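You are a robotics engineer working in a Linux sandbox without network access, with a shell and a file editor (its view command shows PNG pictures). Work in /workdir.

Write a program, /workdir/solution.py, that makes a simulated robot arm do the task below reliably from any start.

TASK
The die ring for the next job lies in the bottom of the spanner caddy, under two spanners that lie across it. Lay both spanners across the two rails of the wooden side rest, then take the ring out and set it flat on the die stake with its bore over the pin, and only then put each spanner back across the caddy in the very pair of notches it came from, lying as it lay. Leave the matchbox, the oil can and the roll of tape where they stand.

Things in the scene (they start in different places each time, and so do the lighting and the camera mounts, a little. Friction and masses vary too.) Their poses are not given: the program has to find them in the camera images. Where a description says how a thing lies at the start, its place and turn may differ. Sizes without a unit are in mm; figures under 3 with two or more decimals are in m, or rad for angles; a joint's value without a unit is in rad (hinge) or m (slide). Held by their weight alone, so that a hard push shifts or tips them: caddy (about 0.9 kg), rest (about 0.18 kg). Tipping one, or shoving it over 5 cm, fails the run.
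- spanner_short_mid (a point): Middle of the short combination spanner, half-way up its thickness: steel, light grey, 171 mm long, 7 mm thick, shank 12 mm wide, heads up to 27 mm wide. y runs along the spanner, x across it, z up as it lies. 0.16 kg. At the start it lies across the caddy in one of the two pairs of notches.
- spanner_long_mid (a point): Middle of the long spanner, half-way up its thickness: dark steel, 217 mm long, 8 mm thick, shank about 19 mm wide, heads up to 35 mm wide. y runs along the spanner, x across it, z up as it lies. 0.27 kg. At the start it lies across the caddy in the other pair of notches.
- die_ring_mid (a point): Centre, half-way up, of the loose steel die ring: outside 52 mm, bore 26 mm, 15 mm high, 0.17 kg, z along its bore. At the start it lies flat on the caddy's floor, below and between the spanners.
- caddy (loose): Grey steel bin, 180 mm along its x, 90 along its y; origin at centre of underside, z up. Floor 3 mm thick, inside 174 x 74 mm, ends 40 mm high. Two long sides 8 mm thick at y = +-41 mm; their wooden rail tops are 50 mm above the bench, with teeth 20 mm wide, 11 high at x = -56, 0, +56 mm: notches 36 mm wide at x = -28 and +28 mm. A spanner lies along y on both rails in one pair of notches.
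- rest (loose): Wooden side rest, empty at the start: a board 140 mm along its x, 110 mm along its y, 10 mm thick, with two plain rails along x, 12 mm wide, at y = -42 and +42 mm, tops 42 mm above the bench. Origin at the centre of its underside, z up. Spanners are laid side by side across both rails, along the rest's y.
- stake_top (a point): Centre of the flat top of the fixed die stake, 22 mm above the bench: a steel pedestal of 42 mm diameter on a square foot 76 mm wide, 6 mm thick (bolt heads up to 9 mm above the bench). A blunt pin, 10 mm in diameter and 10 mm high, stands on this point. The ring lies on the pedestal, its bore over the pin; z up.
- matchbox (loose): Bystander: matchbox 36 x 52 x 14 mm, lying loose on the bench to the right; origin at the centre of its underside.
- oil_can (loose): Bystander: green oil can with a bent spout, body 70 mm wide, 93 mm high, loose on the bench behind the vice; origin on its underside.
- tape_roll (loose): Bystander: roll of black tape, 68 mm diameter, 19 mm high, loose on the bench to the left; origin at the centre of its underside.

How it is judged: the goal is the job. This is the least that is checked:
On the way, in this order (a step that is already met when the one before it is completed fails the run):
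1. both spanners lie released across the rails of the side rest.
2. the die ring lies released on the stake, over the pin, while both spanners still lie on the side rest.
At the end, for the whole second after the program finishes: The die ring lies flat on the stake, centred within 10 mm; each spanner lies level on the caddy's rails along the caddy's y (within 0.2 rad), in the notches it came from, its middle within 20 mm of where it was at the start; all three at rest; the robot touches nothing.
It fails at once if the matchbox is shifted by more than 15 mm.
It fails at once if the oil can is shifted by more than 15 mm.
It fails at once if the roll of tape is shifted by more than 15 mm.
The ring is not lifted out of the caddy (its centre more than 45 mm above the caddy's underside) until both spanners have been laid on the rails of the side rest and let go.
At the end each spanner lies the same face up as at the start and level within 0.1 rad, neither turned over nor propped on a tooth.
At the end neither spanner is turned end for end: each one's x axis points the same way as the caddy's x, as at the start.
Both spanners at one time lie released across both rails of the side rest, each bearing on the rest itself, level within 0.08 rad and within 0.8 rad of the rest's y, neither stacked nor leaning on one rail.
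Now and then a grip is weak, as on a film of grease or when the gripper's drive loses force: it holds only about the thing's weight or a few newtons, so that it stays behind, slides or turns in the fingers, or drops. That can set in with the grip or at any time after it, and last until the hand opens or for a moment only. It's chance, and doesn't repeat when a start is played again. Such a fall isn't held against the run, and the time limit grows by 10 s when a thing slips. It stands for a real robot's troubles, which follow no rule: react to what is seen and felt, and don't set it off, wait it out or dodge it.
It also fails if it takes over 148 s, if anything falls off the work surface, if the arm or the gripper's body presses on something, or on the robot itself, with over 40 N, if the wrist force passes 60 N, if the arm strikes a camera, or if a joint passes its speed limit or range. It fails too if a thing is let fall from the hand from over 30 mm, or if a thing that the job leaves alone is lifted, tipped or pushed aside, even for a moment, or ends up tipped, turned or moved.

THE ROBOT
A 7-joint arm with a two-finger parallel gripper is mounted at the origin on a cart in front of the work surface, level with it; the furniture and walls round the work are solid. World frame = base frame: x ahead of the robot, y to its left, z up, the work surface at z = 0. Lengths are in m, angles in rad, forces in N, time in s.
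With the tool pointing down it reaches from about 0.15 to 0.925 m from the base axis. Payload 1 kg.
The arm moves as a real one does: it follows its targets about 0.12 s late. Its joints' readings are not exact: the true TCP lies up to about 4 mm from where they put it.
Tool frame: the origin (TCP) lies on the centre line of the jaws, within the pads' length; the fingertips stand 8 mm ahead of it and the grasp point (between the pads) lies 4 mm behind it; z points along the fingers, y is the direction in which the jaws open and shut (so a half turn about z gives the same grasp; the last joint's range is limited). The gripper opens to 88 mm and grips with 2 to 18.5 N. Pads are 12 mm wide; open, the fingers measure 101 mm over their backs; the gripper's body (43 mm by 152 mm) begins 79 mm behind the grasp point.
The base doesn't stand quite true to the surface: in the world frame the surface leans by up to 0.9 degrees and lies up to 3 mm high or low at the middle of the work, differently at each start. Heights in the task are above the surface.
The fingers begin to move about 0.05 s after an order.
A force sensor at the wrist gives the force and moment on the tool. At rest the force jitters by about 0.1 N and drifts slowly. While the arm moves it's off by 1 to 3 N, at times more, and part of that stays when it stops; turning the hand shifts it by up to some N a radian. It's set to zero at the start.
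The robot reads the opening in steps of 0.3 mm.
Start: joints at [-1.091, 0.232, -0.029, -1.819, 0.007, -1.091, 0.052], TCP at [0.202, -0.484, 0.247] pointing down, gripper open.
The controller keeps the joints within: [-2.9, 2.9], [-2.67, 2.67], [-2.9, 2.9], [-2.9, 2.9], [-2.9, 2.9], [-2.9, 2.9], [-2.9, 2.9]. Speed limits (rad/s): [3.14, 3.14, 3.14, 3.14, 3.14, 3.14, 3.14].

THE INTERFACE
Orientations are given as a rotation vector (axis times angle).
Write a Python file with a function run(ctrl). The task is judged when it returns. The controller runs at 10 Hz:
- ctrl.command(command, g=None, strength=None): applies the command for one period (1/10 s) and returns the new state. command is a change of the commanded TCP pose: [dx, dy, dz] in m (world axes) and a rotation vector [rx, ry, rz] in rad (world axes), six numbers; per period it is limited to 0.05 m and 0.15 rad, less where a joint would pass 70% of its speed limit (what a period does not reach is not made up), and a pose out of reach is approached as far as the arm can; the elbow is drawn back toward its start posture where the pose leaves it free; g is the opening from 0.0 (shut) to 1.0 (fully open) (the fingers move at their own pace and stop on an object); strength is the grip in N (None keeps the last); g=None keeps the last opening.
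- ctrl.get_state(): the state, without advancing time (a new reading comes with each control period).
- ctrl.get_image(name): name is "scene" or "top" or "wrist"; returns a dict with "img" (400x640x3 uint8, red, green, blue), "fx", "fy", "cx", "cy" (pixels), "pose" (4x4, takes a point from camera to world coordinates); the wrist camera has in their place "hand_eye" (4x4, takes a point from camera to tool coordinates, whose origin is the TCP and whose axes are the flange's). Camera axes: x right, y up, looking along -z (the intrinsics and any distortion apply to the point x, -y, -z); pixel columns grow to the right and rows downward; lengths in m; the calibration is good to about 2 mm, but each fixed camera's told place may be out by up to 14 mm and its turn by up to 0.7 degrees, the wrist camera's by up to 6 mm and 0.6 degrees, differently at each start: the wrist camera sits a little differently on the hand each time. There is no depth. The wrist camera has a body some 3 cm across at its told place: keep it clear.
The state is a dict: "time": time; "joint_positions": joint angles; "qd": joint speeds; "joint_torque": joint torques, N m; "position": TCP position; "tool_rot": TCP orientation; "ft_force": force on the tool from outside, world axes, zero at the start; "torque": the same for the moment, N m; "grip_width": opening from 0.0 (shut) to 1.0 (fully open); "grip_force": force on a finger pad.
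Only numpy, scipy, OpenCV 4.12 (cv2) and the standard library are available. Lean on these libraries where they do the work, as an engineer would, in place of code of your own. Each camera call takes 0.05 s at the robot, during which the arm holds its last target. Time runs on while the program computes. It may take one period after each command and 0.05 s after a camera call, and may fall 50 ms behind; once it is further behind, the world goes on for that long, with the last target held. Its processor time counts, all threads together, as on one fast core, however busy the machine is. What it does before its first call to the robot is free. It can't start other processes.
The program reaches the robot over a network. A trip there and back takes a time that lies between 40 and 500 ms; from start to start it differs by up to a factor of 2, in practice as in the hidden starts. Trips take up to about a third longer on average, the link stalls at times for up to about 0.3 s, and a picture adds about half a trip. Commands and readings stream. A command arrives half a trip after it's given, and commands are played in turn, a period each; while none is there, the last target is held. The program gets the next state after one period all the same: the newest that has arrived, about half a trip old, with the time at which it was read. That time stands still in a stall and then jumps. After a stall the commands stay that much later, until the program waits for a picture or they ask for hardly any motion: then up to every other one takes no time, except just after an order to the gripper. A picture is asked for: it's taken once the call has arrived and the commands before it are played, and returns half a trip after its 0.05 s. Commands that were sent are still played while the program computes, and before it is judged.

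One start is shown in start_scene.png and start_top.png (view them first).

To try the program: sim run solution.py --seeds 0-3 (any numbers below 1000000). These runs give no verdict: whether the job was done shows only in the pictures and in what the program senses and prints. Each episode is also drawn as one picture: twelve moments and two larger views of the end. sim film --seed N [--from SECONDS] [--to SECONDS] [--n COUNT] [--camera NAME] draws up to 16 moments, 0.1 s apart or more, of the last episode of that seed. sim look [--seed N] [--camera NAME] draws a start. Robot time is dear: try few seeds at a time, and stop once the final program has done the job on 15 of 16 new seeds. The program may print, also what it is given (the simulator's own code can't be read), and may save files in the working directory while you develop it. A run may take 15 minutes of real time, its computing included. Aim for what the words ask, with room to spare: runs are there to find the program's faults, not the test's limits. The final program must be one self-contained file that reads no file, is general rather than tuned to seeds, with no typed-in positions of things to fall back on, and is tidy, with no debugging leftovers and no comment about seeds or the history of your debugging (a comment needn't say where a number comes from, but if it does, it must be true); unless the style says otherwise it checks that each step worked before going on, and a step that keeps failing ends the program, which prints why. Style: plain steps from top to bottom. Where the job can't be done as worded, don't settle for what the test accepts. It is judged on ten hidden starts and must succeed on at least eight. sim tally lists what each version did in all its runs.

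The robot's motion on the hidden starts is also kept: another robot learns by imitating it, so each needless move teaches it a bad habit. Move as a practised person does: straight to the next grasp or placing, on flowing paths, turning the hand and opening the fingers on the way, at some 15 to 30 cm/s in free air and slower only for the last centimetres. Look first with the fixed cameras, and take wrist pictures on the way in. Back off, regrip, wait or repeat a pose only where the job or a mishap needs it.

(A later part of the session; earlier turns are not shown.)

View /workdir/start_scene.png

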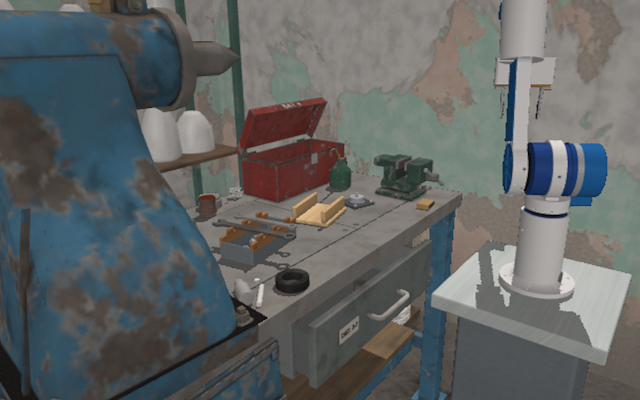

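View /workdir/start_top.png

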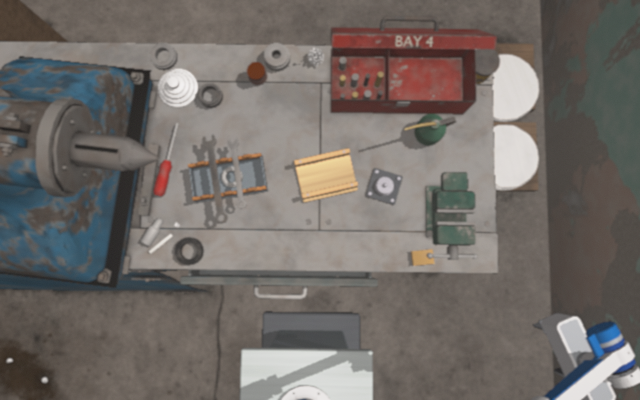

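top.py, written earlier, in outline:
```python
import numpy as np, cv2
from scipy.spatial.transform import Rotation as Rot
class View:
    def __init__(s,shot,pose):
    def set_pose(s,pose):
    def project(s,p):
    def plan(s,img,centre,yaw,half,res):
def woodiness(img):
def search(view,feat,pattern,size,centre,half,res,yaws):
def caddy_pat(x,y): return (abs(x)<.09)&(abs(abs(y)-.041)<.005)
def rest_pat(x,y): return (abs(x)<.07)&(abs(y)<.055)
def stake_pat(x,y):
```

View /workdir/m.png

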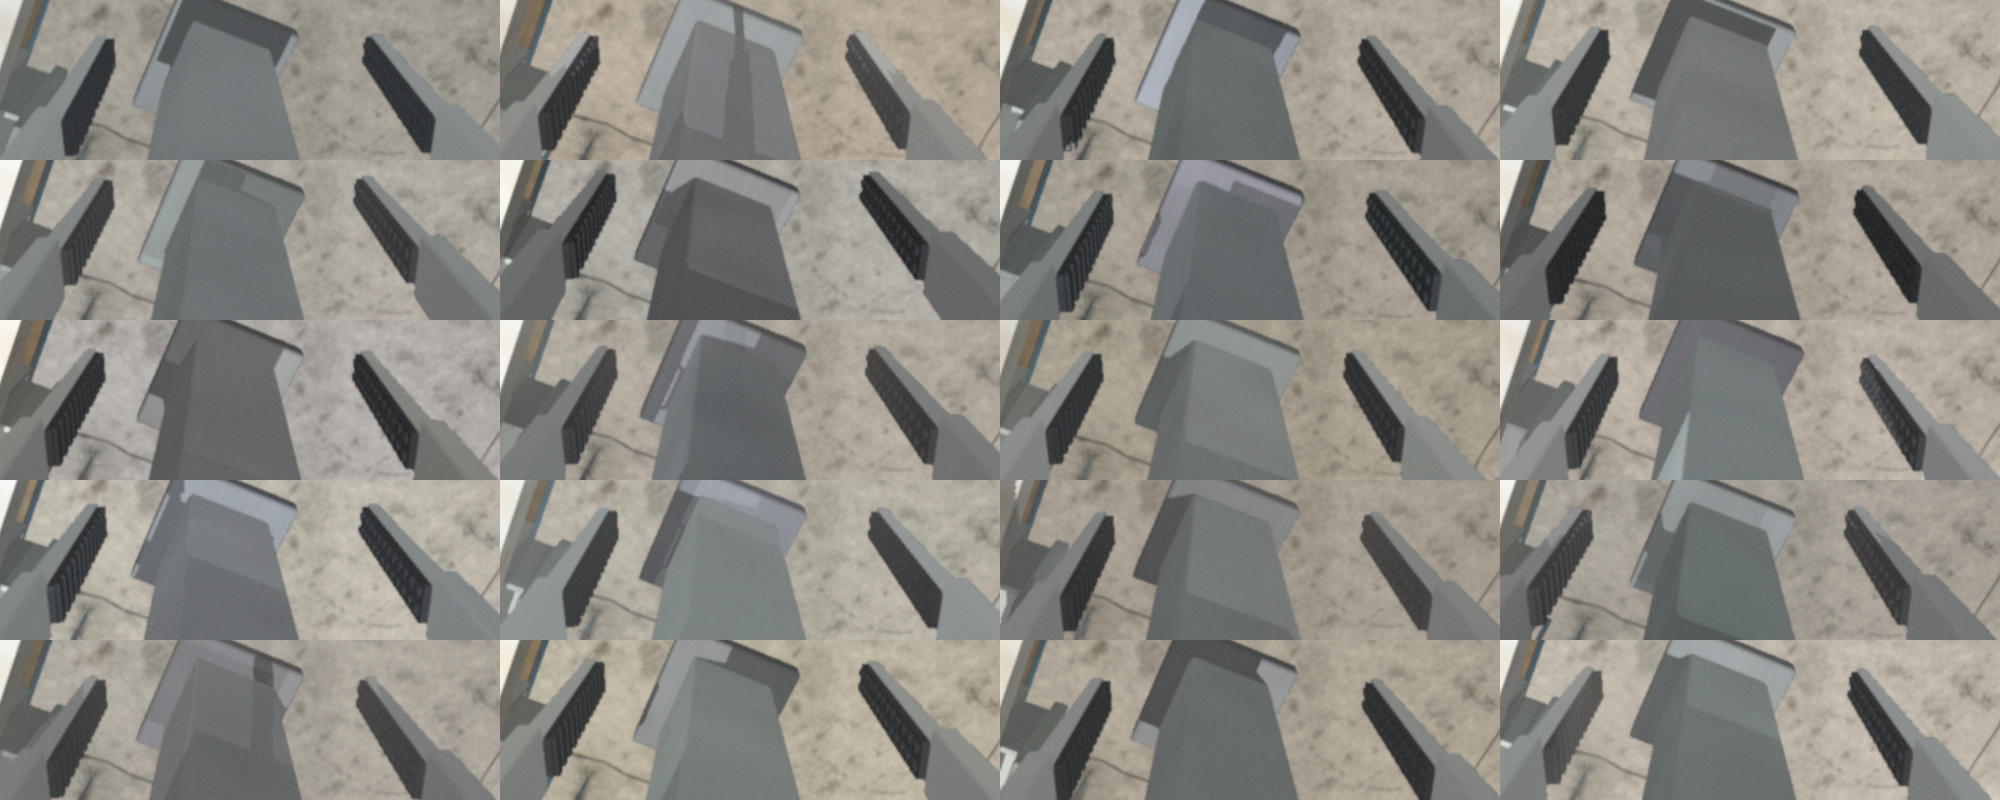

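```bash
cd /workdir; cat > vis.py <<'E'
import numpy as np, cv2, itertools
from scipy.spatial.transform import Rotation as Rot
from top import View,woodiness
def frame(p=(0,0,0),yaw=0.,rv=None):
    T=np.eye(4);T[:3,3]=p;T[:3,:3]=cv2.Rodrigues(np.array([0,0,yaw] if rv is None else rv,float))[0];return T
def apply(T,p): return np.asarray(p)@T[:3,:3].T+T[:3,3]
def box(x,y,z): return np.array(list(itertools.product(x,y,z)))/1000.
def silhouette(view,T,boxes,step=.003):
    mask=np.zeros(view.img.shape[:2],np.uint8);P=[];D=[]
    for b in boxes:
        uv=view.project(apply(T,b)).astype(np.float32)
        h=cv2.convexHull(uv,returnPoints=False)[:,0]
        cv2.fillConvexPoly(mask,np.int32(uv[h]*16),1,shift=4)
        for i,j in zip(h,np.roll(h,-1)):
            d=b[j]-b[i];L=np.linalg.norm(d);n=max(int(L/step),1)
            P.append(b[i]+np.outer((np.arange(n)+.5)/n,d));D.append(np.tile(d/L,(n,1)))
    P,D=np.vstack(P),np.vstack(D)
    uv,n=normals(view,T,P,D)
    keep=sample(mask,(uv+2.5*n)[None])[0]==0
    return P[keep],D[keep]
def normals(view,T,P,D):
    uv=view.project(apply(T,P));t=view.project(apply(T,P+1e-3*D))-uv
    t/=np.linalg.norm(t,axis=1,keepdims=True)+1e-9
    return uv,np.c_[t[:,1],-t[:,0]]
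def sample(img,uv): return cv2.remap(img,uv.astype(np.float32),None,cv2.INTER_LINEAR,borderMode=cv2.BORDER_REPLICATE)
def measure(view,feat,T,P,D,reach,signed,g0):
    uv,n=normals(view,T,P,D)
    k=np.arange(-reach-2,reach+3.)
    prof=sample(feat,uv[:,None]+k[None,:,None]*n[:,None])
    g=(prof[:,:-2]-prof[:,2:])/2
    g=np.maximum(g,0) if signed else np.linalg.norm(g,axis=2)
    k=k[2:-2];m=g[:,1:-1]
    peak=(m>=g[:,:-2])&(m>=g[:,2:])
    i=np.argmax(peak*m/(m+2*g0)*np.exp(-.5*(k/reach)**2),1);r=np.arange(len(i))
    a,b,c=g[r,i],g[r,i+1],g[r,i+2]
    off=k[i]+np.clip(.5*(a-c)/(a-2*b+c-1e-9),-.5,.5)
    h,w=feat.shape[:2]
    ok=(uv[:,0]>2)&(uv[:,0]<w-3)&(uv[:,1]>2)&(uv[:,1]<h-3)
    if getattr(view,'hidden',None) is not None: ok&=sample(view.hidden,uv[None])[0]==0
    return uv,n,off,peak[r,i]*ok*b*b/(b*b+g0*g0),ok
def refine(view,feat,T0,edges,sigma,signed,g0,reaches=(8,5,3,2,2)):
    x=np.zeros(6);pose=lambda x:T0@frame(x[:3],rv=x[3:]);sigma=np.array(sigma)
    for reach in reaches:
        T=pose(x);P,D=edges(view,T)
        uv,n,off,w,ok=measure(view,feat,T,P,D,reach,signed,g0)
        J=np.stack([((view.project(apply(pose(x+1e-5*e),P))-uv)*n).sum(1)/1e-5 for e in np.eye(6)],1)
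        dx=np.zeros(6)
        for s in (reach/2,reach/3,reach/3):
            W=.25*w/(1+((off-J@dx)/s)**2)
            dx=np.linalg.solve(J.T*W@J+np.diag(sigma**-2.),J.T@(W*off)-x/sigma**2)
        x+=dx
    return pose(x),float((w*(abs(off-J@dx)<1.2)).sum()/max(ok.sum(),1)),x
def pads(w,t=3.,z0=-38,z1=7,hx=6): return [box((-hx,hx),(s*w*500,s*(w*500+t)),(z0,z1)) for s in(-1,1)]
def draw(view,items,z=2):
    a=cv2.resize(np.uint8(255*(view.img[...,::-1]/255.)**.8),None,fx=z,fy=z,interpolation=cv2.INTER_CUBIC)
    for T,P in items:
        for u in view.project(apply(T,P)):
            if abs(u).max()<5000: cv2.circle(a,tuple(np.int32(((u+.5)*z-.5)*8)),6,(0,0,255),-1,cv2.LINE_AA,3)
    return a
E
cat > t6.py <<'E'
from vis import *
import pickle,glob
from scipy.optimize import least_squares
np.set_printoptions(precision=2,suppress=True,linewidth=150)
d=pickle.load(open(glob.glob('d/p_*')[0],'rb'))['wrist']
V=[]
for s in range(20):
    d['img']=cv2.imread(f'd/w{s}.png')[...,::-1].copy();v=View(d,d['hand_eye'])
    v.f=-np.sqrt(cv2.GaussianBlur(v.img.astype(np.float32).mean(2),(0,0),.8));V.append(v)
def fitpads(v,B):
    P,D=silhouette(v,np.eye(4),B,.0015);best=(-1,)
    gy,gx=np.gradient(v.f);G=np.dstack([gx,gy]);G/=np.linalg.norm(G,axis=2,keepdims=True)+.1
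    C=np.array(list(itertools.product(np.arange(-9,9.1,.75),np.arange(-9,9.1,.75),np.arange(-8,8.1,2))))/1000
    uv,n=normals(v,np.eye(4),P,D)
    sc=-(sample(G,v.project(P[None]+C[:,None]))*n).sum(2).mean(1)
    T,q,x=refine(v,v.f,frame(C[sc.argmax()]),lambda v,T:silhouette(v,T,B,.0015),[.005]*3+[.006]*3,True,.1,(4,3,2,2))
    return T,q,sc.max(),x
g=np.array([3.,-38,7,6])
for it in range(4):
    B=pads(.088,*g);R=[fitpads(v,B) for v in V]
    print(g,np.mean([r[1] for r in R]),np.mean([r[0][:3,3] for r in R],0)*1000,np.mean([r[3][3:] for r in R],0)*1000)
    def cost(g):
        B=pads(.088,g[0],g[1],7,g[2]);return -np.mean([refine(v,v.f,r[0],lambda v,T:silhouette(v,T,B,.0015),[.005]*3+[.003]*3,True,.1,(3,2))[1] for v,r in zip(V[:10],R)])
    gg=g[[0,1,3]]
    for i,st in enumerate((.4,1.5,.3)):
        c=[gg+np.eye(3)[i]*st*k for k in range(-3,4)];gg=c[int(np.argmin([cost(x) for x in c]))]
    g[[0,1,3]]=gg
for r in R: print(r[0][:3,3]*1000,r[3][3:]*1000,round(r[1],2),round(r[2],2))
a=[draw(v,[(r[0],silhouette(v,r[0],B,.0015)[0])])[520:,250:1150] for v,r in zip(V,R)]
cv2.imwrite('m.png',np.vstack([np.hstack(a[i:i+2]) for i in range(0,12,2)]))
E
python3 t6.py
```

View /workdir/m.png

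```text
[  3. -38.   7.   6.] 0.531846097689211 [-0.86 -0.04 -2.27] [0.01 0.11 0.77]
[  1.8 -41.    7.    6. ] 0.7175123882319412 [ 0.48 -0.16 -1.91] [-1.6   0.42 -0.48]
[  1.8 -41.    7.    5.4] 0.8144306634932132 [ 0.89 -0.14 -1.9 ] [-1.98 -1.06 -1.77]
[  2.2 -39.5   7.    5.4] 0.8969061977732785 [ 0.47 -0.1  -2.46] [-1.11 -0.49 -2.13]
[-1.8   2.18 -2.88] [ 2.33  0.07 -4.18] 0.87 0.88
[-0.89 -3.71 -2.18] [ 0.1  -0.37 -3.44] 0.92 0.9
[-2.95  0.99 -0.64] [-3.18 -1.03 -0.98] 0.89 0.87
[ 1.69  0.46 -3.78] [ 0.18 -0.37 -3.03] 0.87 0.89
[2.64 0.44 3.53] [-0.01 -0.93 -3.  ] 0.88 0.86
[5.58 1.66 1.07] [-2.02 -0.31 -1.39] 0.91 0.88
[ 1.19  2.13 -5.55] [-0.43 -0.86 -3.38] 0.87 0.88
[ 1.23 -1.3  -2.43] [-1.85 -1.61 -2.48] 0.8 0.87
[-0.04 -1.91 -2.72] [-2.91 -0.94 -1.12] 0.94 0.87
[ 1.44  2.67 -2.76] [-1.4   0.19 -1.98] 0.93 0.85
[-2.06 -3.45  1.62] [ 0.75  0.1  -3.14] 0.9 0.88
[-3.3   1.82  0.59] [-3.36 -0.92 -2.78] 0.94 0.86
[ 3.26 -0.17 -5.06] [-0.52  0.02 -1.79] 0.89 0.88
[ 1.21  3.17 -3.98] [-2.48 -0.28 -2.29] 0.9 0.89
[-1.17  1.66 -2.32] [ 0.7   0.04 -2.83] 0.93 0.87
[ 2.35 -5.11 -5.17] [-0.26 -1.98 -1.67] 0.85 0.84
[-1.7  -0.84 -4.63] [-1.97 -0.48 -2.35] 0.92 0.88
[ 4.9  -0.81 -5.23] [-2.76 -0.7  -0.34] 0.89 0.88
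[-2.1   1.07 -5.37] [-1.9   0.38 -0.4 ] 0.94 0.87
[-0.05 -2.87 -1.39] [-1.26  0.2  -0.12] 0.91 0.88
```

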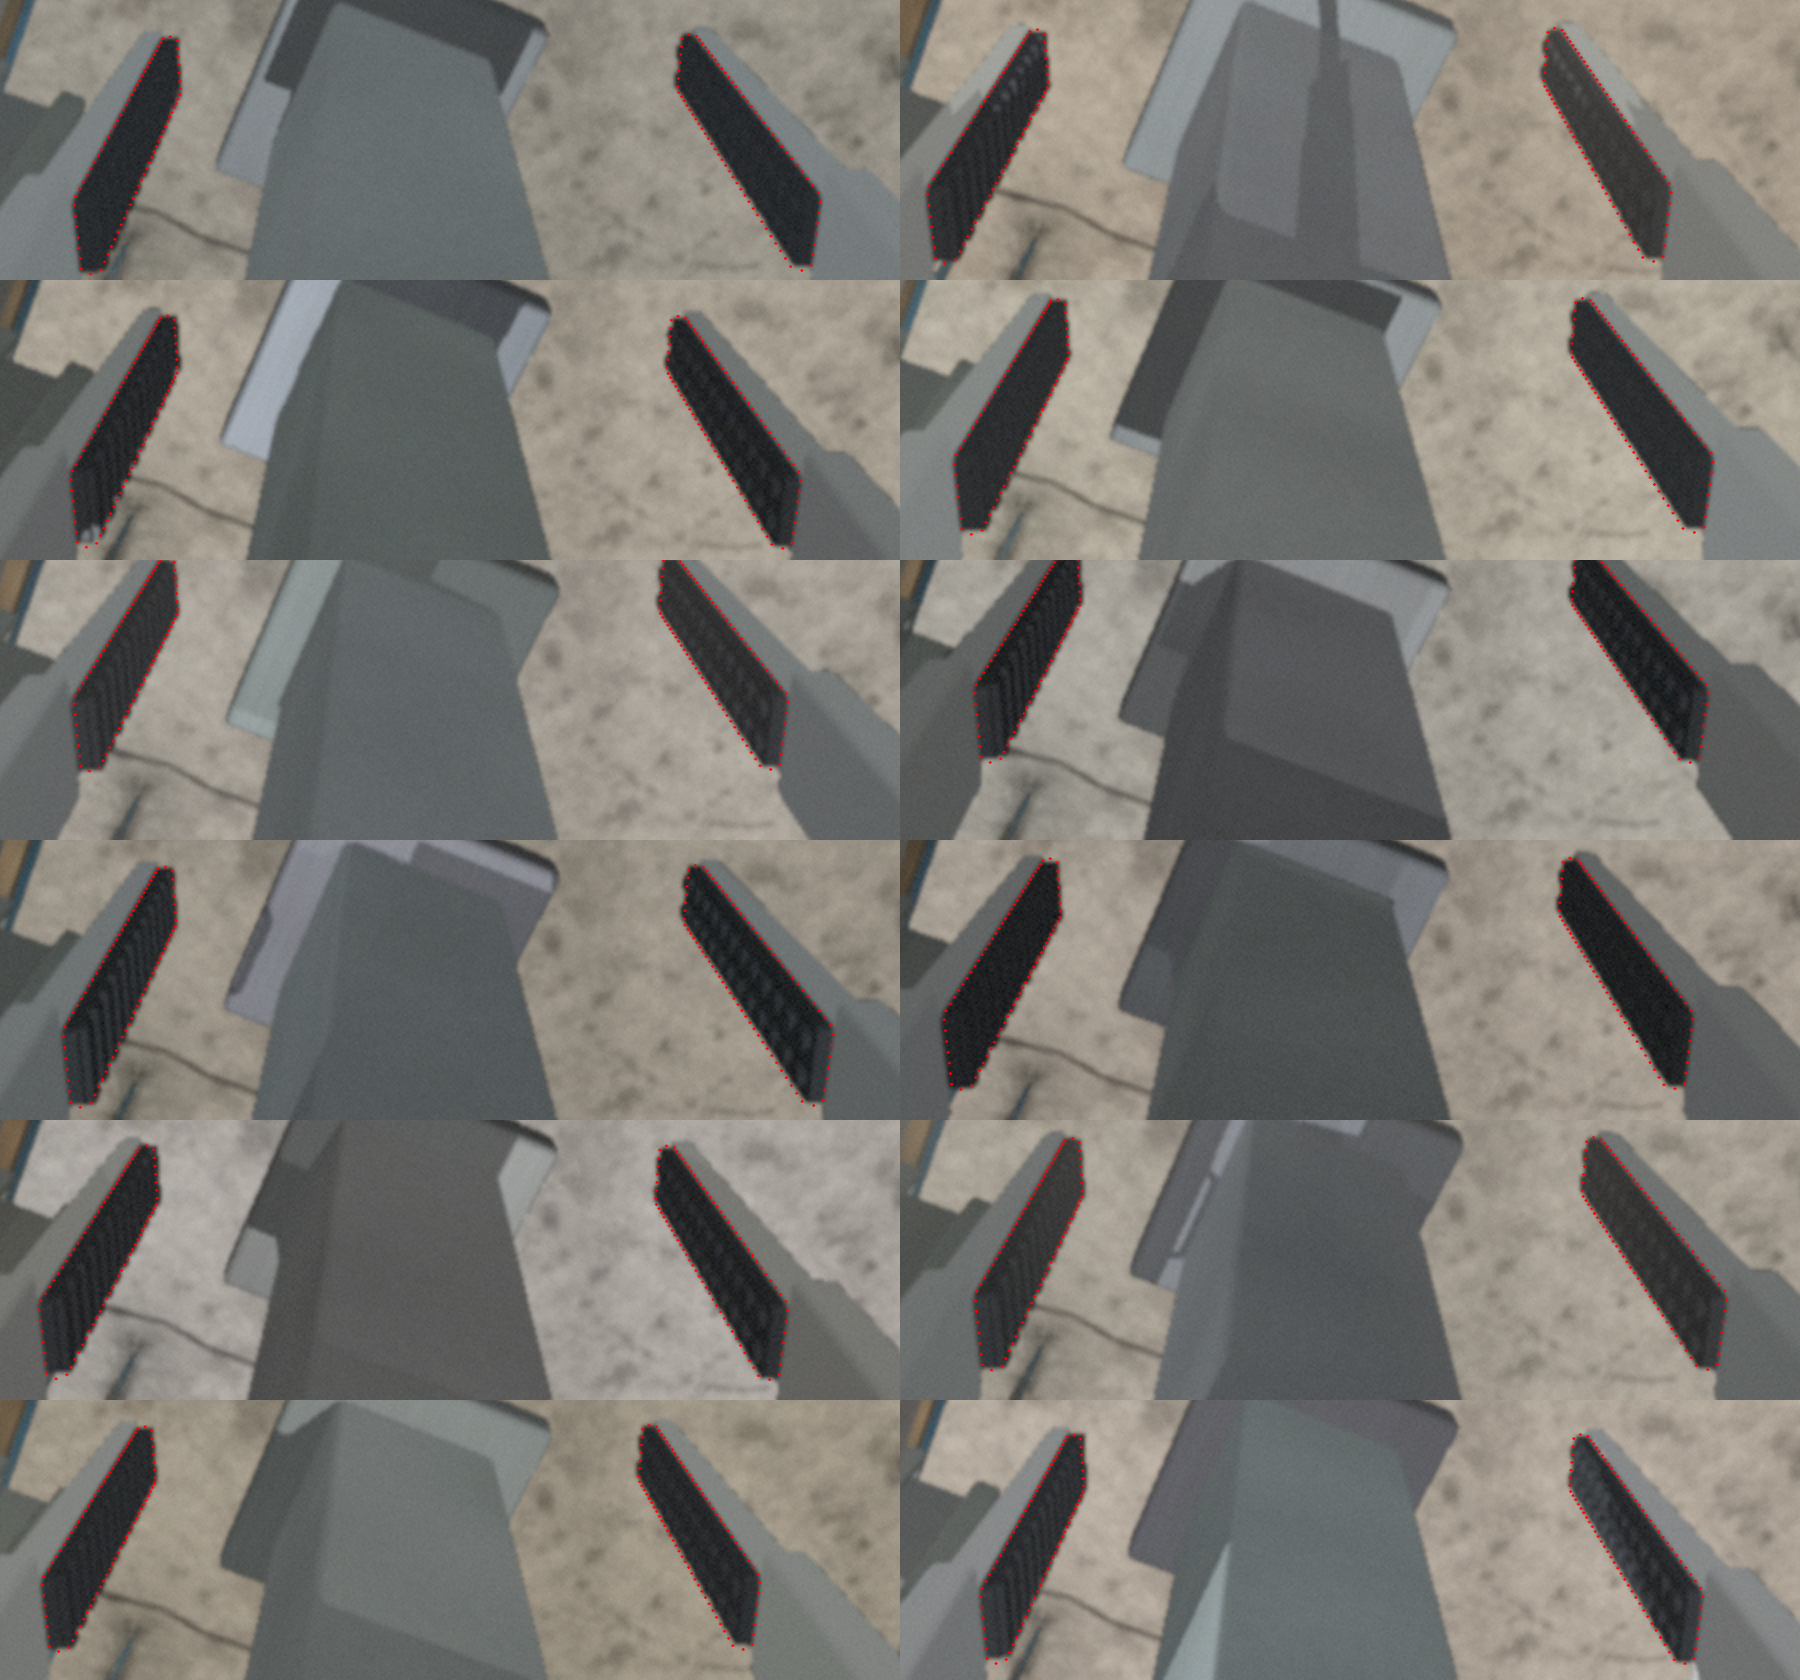

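```bash
cd /workdir; cat >> vis.py <<'E'
def fitpads(v,B):
    f=-np.sqrt(cv2.GaussianBlur(v.img.astype(np.float32).mean(2),(0,0),.8))
    P,D=silhouette(v,np.eye(4),B,.003)
    gy,gx=np.gradient(f);G=np.dstack([gx,gy]);G/=np.linalg.norm(G,axis=2,keepdims=True)+.1
    C=np.array(list(itertools.product(np.arange(-9,9.1,.75),np.arange(-9,9.1,.75),np.arange(-8,8.1,2))))/1000
    uv,n=normals(v,np.eye(4),P,D)
    sc=-(sample(G,v.project(P[None]+C[:,None]))*n).sum(2).mean(1)
    return refine(v,f,frame(C[sc.argmax()]),lambda v,T:silhouette(v,T,B,.0015),[.005]*3+[.003]*3,True,.1,(4,3,2,2))
def caddy_boxes(zb=30):
    B=[]
    for s in(-1,1):
        B.append(box((-90,90),(s*37,s*45),(zb,50)))
        B+=[box((x-9,x+9),(s*37.5,s*44.5),(50,60)) for x in(-56,0,56)]
    return B
REST=[box((-70,70),(-55,55),(0,10))]+[box((-70,70),(s*36,s*48),(10,42)) for s in(-1,1)]
def handpose(s): return frame(s['position'],rv=s['tool_rot'])
E
cat > t7.py <<'E'
from vis import *
import top,pickle,glob
np.set_printoptions(precision=2,suppress=True,linewidth=150)
ims=[];pl=[]
for f in sorted(glob.glob('d/q_*')):
    o,log,pics=pickle.load(open(f,'rb'))
    W=[p for p in pics if 'hand_eye' in p[1]]
    for dl in (0,.0008,.0016):
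      print('delta',dl)
      for tag,im,s in W:
        T,q,x=fitpads(View(im,im['hand_eye']),pads(s['grip_width']*.088+dl,2.2,-39.5,7,5.4));print(' ',tag,round(s['grip_width'],2),T[:3,3]*1000,round(q,2))
    tag,im,s=W[0];T,q,x=fitpads(View(im,im['hand_eye']),pads(.0888,2.2,-39.5,7,5.4));HE=np.linalg.inv(T)@im['hand_eye']
    for tag,im,s in W[:4]:
        v=View(im,handpose(s)@HE);wd=woodiness(cv2.GaussianBlur(v.img,(0,0),.8))
        name,pat,B,z=('caddy',top.caddy_pat,caddy_boxes(),.05) if tag[0]=='c' else('rest',top.rest_pat,REST,.025)
        sc,p,yaw=top.search(v,np.clip(wd,0,.2),pat,.1,(*o[name][1],z),(.14,.14),.002,o[name][2]+np.arange(-.06,.07,.03))
        T,q,x=refine(v,wd,frame([*p,0],yaw),lambda v,T:silhouette(v,T,B),[.01,.01,.005,.01,.01,.05],True,.015)
        print(tag,round(sc,2),T[:3,3]*1000,Rot.from_matrix(T[:3,:3]).as_euler('xyz')*1000,round(q,2))
        ims.append(draw(v,[(T,silhouette(v,T,B)[0])],1.5))
        if tag in('c19','c14'): pl.append(v.plan(v.img,apply(T,[0,0,.057]),Rot.from_matrix(T[:3,:3]).as_euler('xyz')[2],(.06,.12),.0002)[::-1,:,::-1])
cv2.imwrite('m.png',np.vstack([np.hstack(ims[i:i+2]) for i in (0,2,6)]))
a=np.hstack(pl[:3]).copy()
for x in range(0,a.shape[1],50): a[::10,x+x//601]=(0,0,255)
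for y in range(0,a.shape[0],50): a[y,::10]=(0,0,255)
cv2.imwrite('m1.png',a)
E
python3 t7.py
```

View /workdir/m.png

View /workdir/m1.png

```text
delta 0
  c19 1.0 [-1.93  2.26 -2.66] 0.86
  c14 0.45 [-1.26  2.19 -3.95] 0.89
  c10 0.45 [-1.25  2.17 -4.  ] 0.87
  r15 0.2 [-0.59  2.01 -5.72] 0.92
  s11 0.8 [-1.74  2.25 -2.98] 0.87
  s07 0.6 [-1.58  2.22 -3.33] 0.88
delta 0.0008
  c19 1.0 [-2.52  2.35 -1.76] 0.88
  c14 0.45 [-2.5   2.31 -2.11] 0.87
  c10 0.45 [-2.46  2.3  -2.02] 0.87
  r15 0.2 [-3.07  2.26 -0.79] 0.84
  s11 0.8 [-2.5   2.35 -1.93] 0.87
  s07 0.6 [-2.54  2.32 -1.88] 0.87
delta 0.0016
  c19 1.0 [-3.13  2.44 -0.9 ] 0.86
  c14 0.45 [-3.77  2.43 -0.42] 0.85
  c10 0.45 [-3.71  2.42 -0.24] 0.83
  r15 0.2 [-5.56  2.54  2.34] 0.81
  s11 0.8 [-3.25  2.43 -0.91] 0.85
  s07 0.6 [-3.52  2.42 -0.51] 0.84
c19 0.78 [627.27  48.1    0.42] [  -16.7      2.25 -1866.86] 0.67
c14 0.72 [627.73  47.55   1.  ] [  -16.87     2.64 -1867.06] 0.61
c10 0.68 [627.27  47.05   1.03] [  -18.56     2.9  -1866.75] 0.53
r15 0.93 [ 630.94 -175.61   -2.54] [    1.68     5.48 -1440.28] 0.67
delta 0
  c19 1.0 [-3.38  1.78  0.74] 0.91
  c14 0.45 [-2.95  1.74 -0.05] 0.86
  c10 0.45 [-2.93  1.74 -0.07] 0.88
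  r15 0.2 [-2.34  1.67 -1.29] 0.9
  s11 0.8 [-3.31  1.79  0.71] 0.9
  s07 0.6 [-3.23  1.78  0.47] 0.9
delta 0.0008
  c19 1.0 [-3.99  1.83  1.65] 0.9
  c14 0.45 [-4.24  1.86  2.12] 0.85
  c10 0.45 [-4.18  1.86  2.11] 0.87
  r15 0.2 [-4.61  1.85  2.79] 0.82
  s11 0.8 [-4.07  1.84  1.72] 0.89
  s07 0.6 [-4.21  1.87  2.05] 0.87
delta 0.0016
  c19 1.0 [-4.6   1.85  2.43] 0.85
  c14 0.45 [-5.44  1.93  3.94] 0.82
  c10 0.45 [-5.39  1.94  3.91] 0.78
  r15 0.2 [-7.21  2.06  6.11] 0.66
  s11 0.8 [-4.81  1.88  2.75] 0.78
  s07 0.6 [-5.14  1.93  3.45] 0.77
c19 0.76 [571.71  47.98  -5.32] [   -9.3     -3.18 -1865.59] 0.76
c14 0.72 [572.34  47.74  -5.24] [   -8.46    -2.96 -1866.15] 0.74
c10 0.65 [572.25  47.88  -5.16] [   -8.31    -3.99 -1866.23] 0.64
r15 0.93 [ 617.39 -173.33   -4.75] [    6.41    -4.86 -1806.21] 0.74
```

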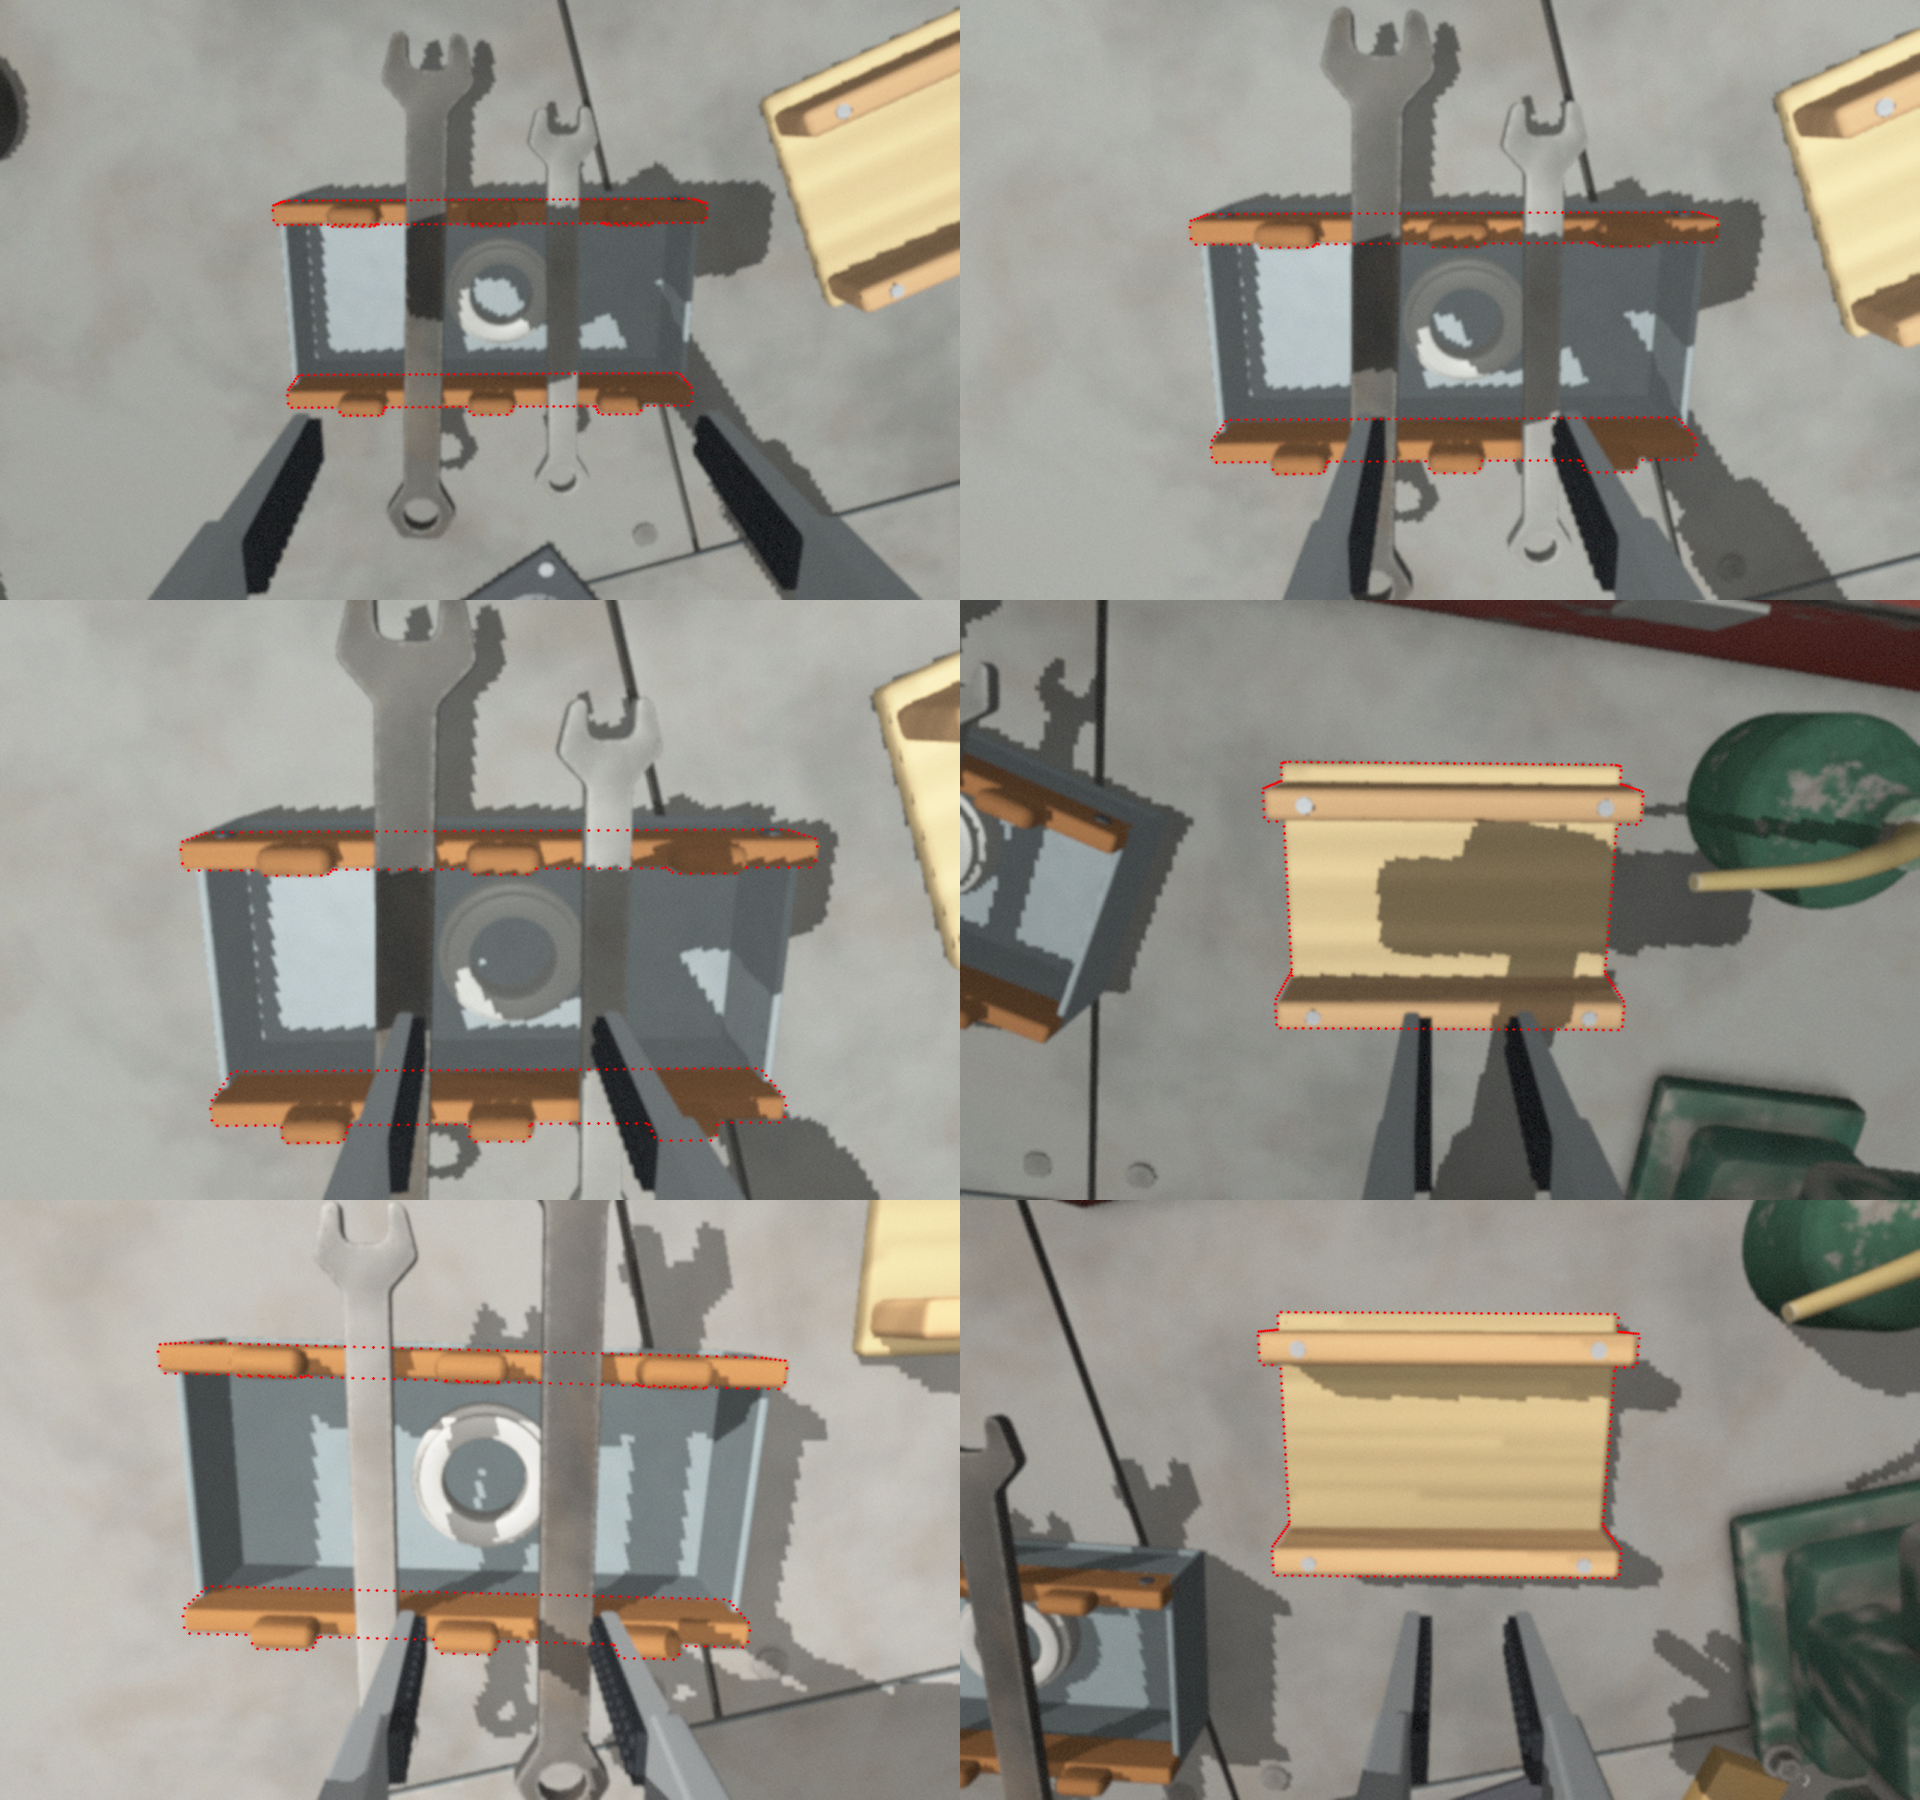

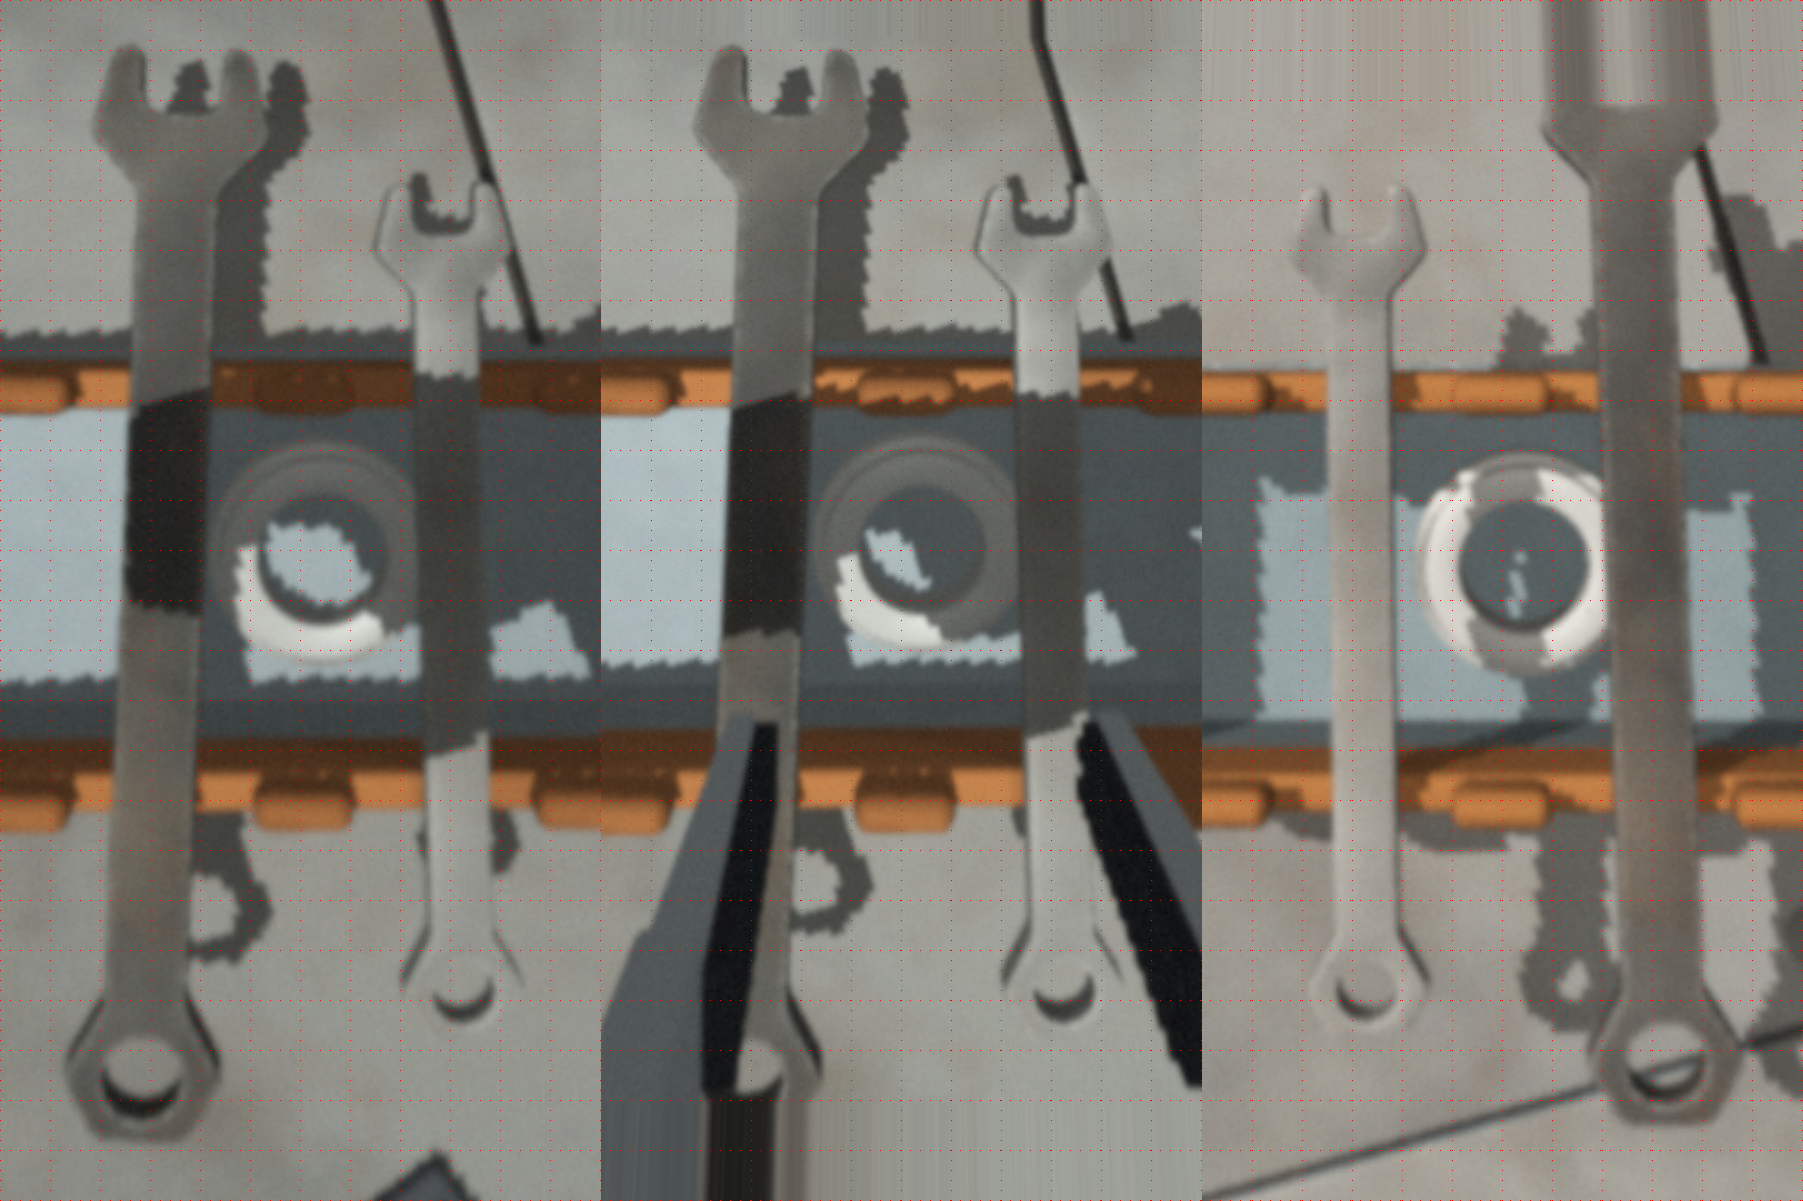

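```bash
cd /workdir; cat > t8.py <<'E'
from vis import *
import top,pickle,glob
f=sorted(glob.glob('d/q_*'))[1]
o,log,pics=pickle.load(open(f,'rb'))
W=[p for p in pics if 'hand_eye' in p[1]]
tag,im,s=W[0];T,q,x=fitpads(View(im,im['hand_eye']),pads(.0886,2.2,-39.5,7,5.4));HE=np.linalg.inv(T)@im['hand_eye']
a=[]
for k,c in ((2,(.575,.046,.013)),(5,(.402,-.17,.0015)),(5,(.402,-.17,.0175))):
    tag,im,s=W[k];v=View(im,handpose(s)@HE);b=v.plan(v.img,c,.18 if k>2 else 0,(.05,.05),.001/6)[::-1,:,::-1].copy()
    for x in range(0,601,30): b[::6,x]=(0,0,255);b[x,::6]=(0,0,255)
    a.append(b)
cv2.imwrite('m1.png',np.hstack(a))
d=pickle.load(open(glob.glob('d/p_*')[0],'rb'))['top']
cs=[]
for s,i in enumerate(list(range(1,7))+list(range(8,32))):
    d['img']=cv2.imread(f'pics/look_{i}.png')[...,::-1].copy()
    v=View(d,d['pose']);p=v.plan(v.img,(.6,0,0),-np.pi/2,(.45,.3),.003)[::-1].copy()
    r,g,b=np.moveaxis(p.astype(np.float32),2,0);t=r+g+b+30
    red=(r-g>.1*t)&(g-b<.05*t);green=(g-r>.04*t)&(g-b>.015*t)
    m=cv2.morphologyEx(np.uint8(red|green),cv2.MORPH_CLOSE,np.ones((3,3)));m=cv2.morphologyEx(m,cv2.MORPH_OPEN,np.ones((6,6)))
    p[(m>0)&(cv2.erode(m,np.ones((3,3)))==0)]=(0,255,255);cs.append(p[...,::-1])
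cv2.imwrite('m.png',np.vstack([np.hstack(cs[i:i+6]) for i in range(0,30,6)]))
E
python3 t8.py
```

View /workdir/m.png

View /workdir/m1.png

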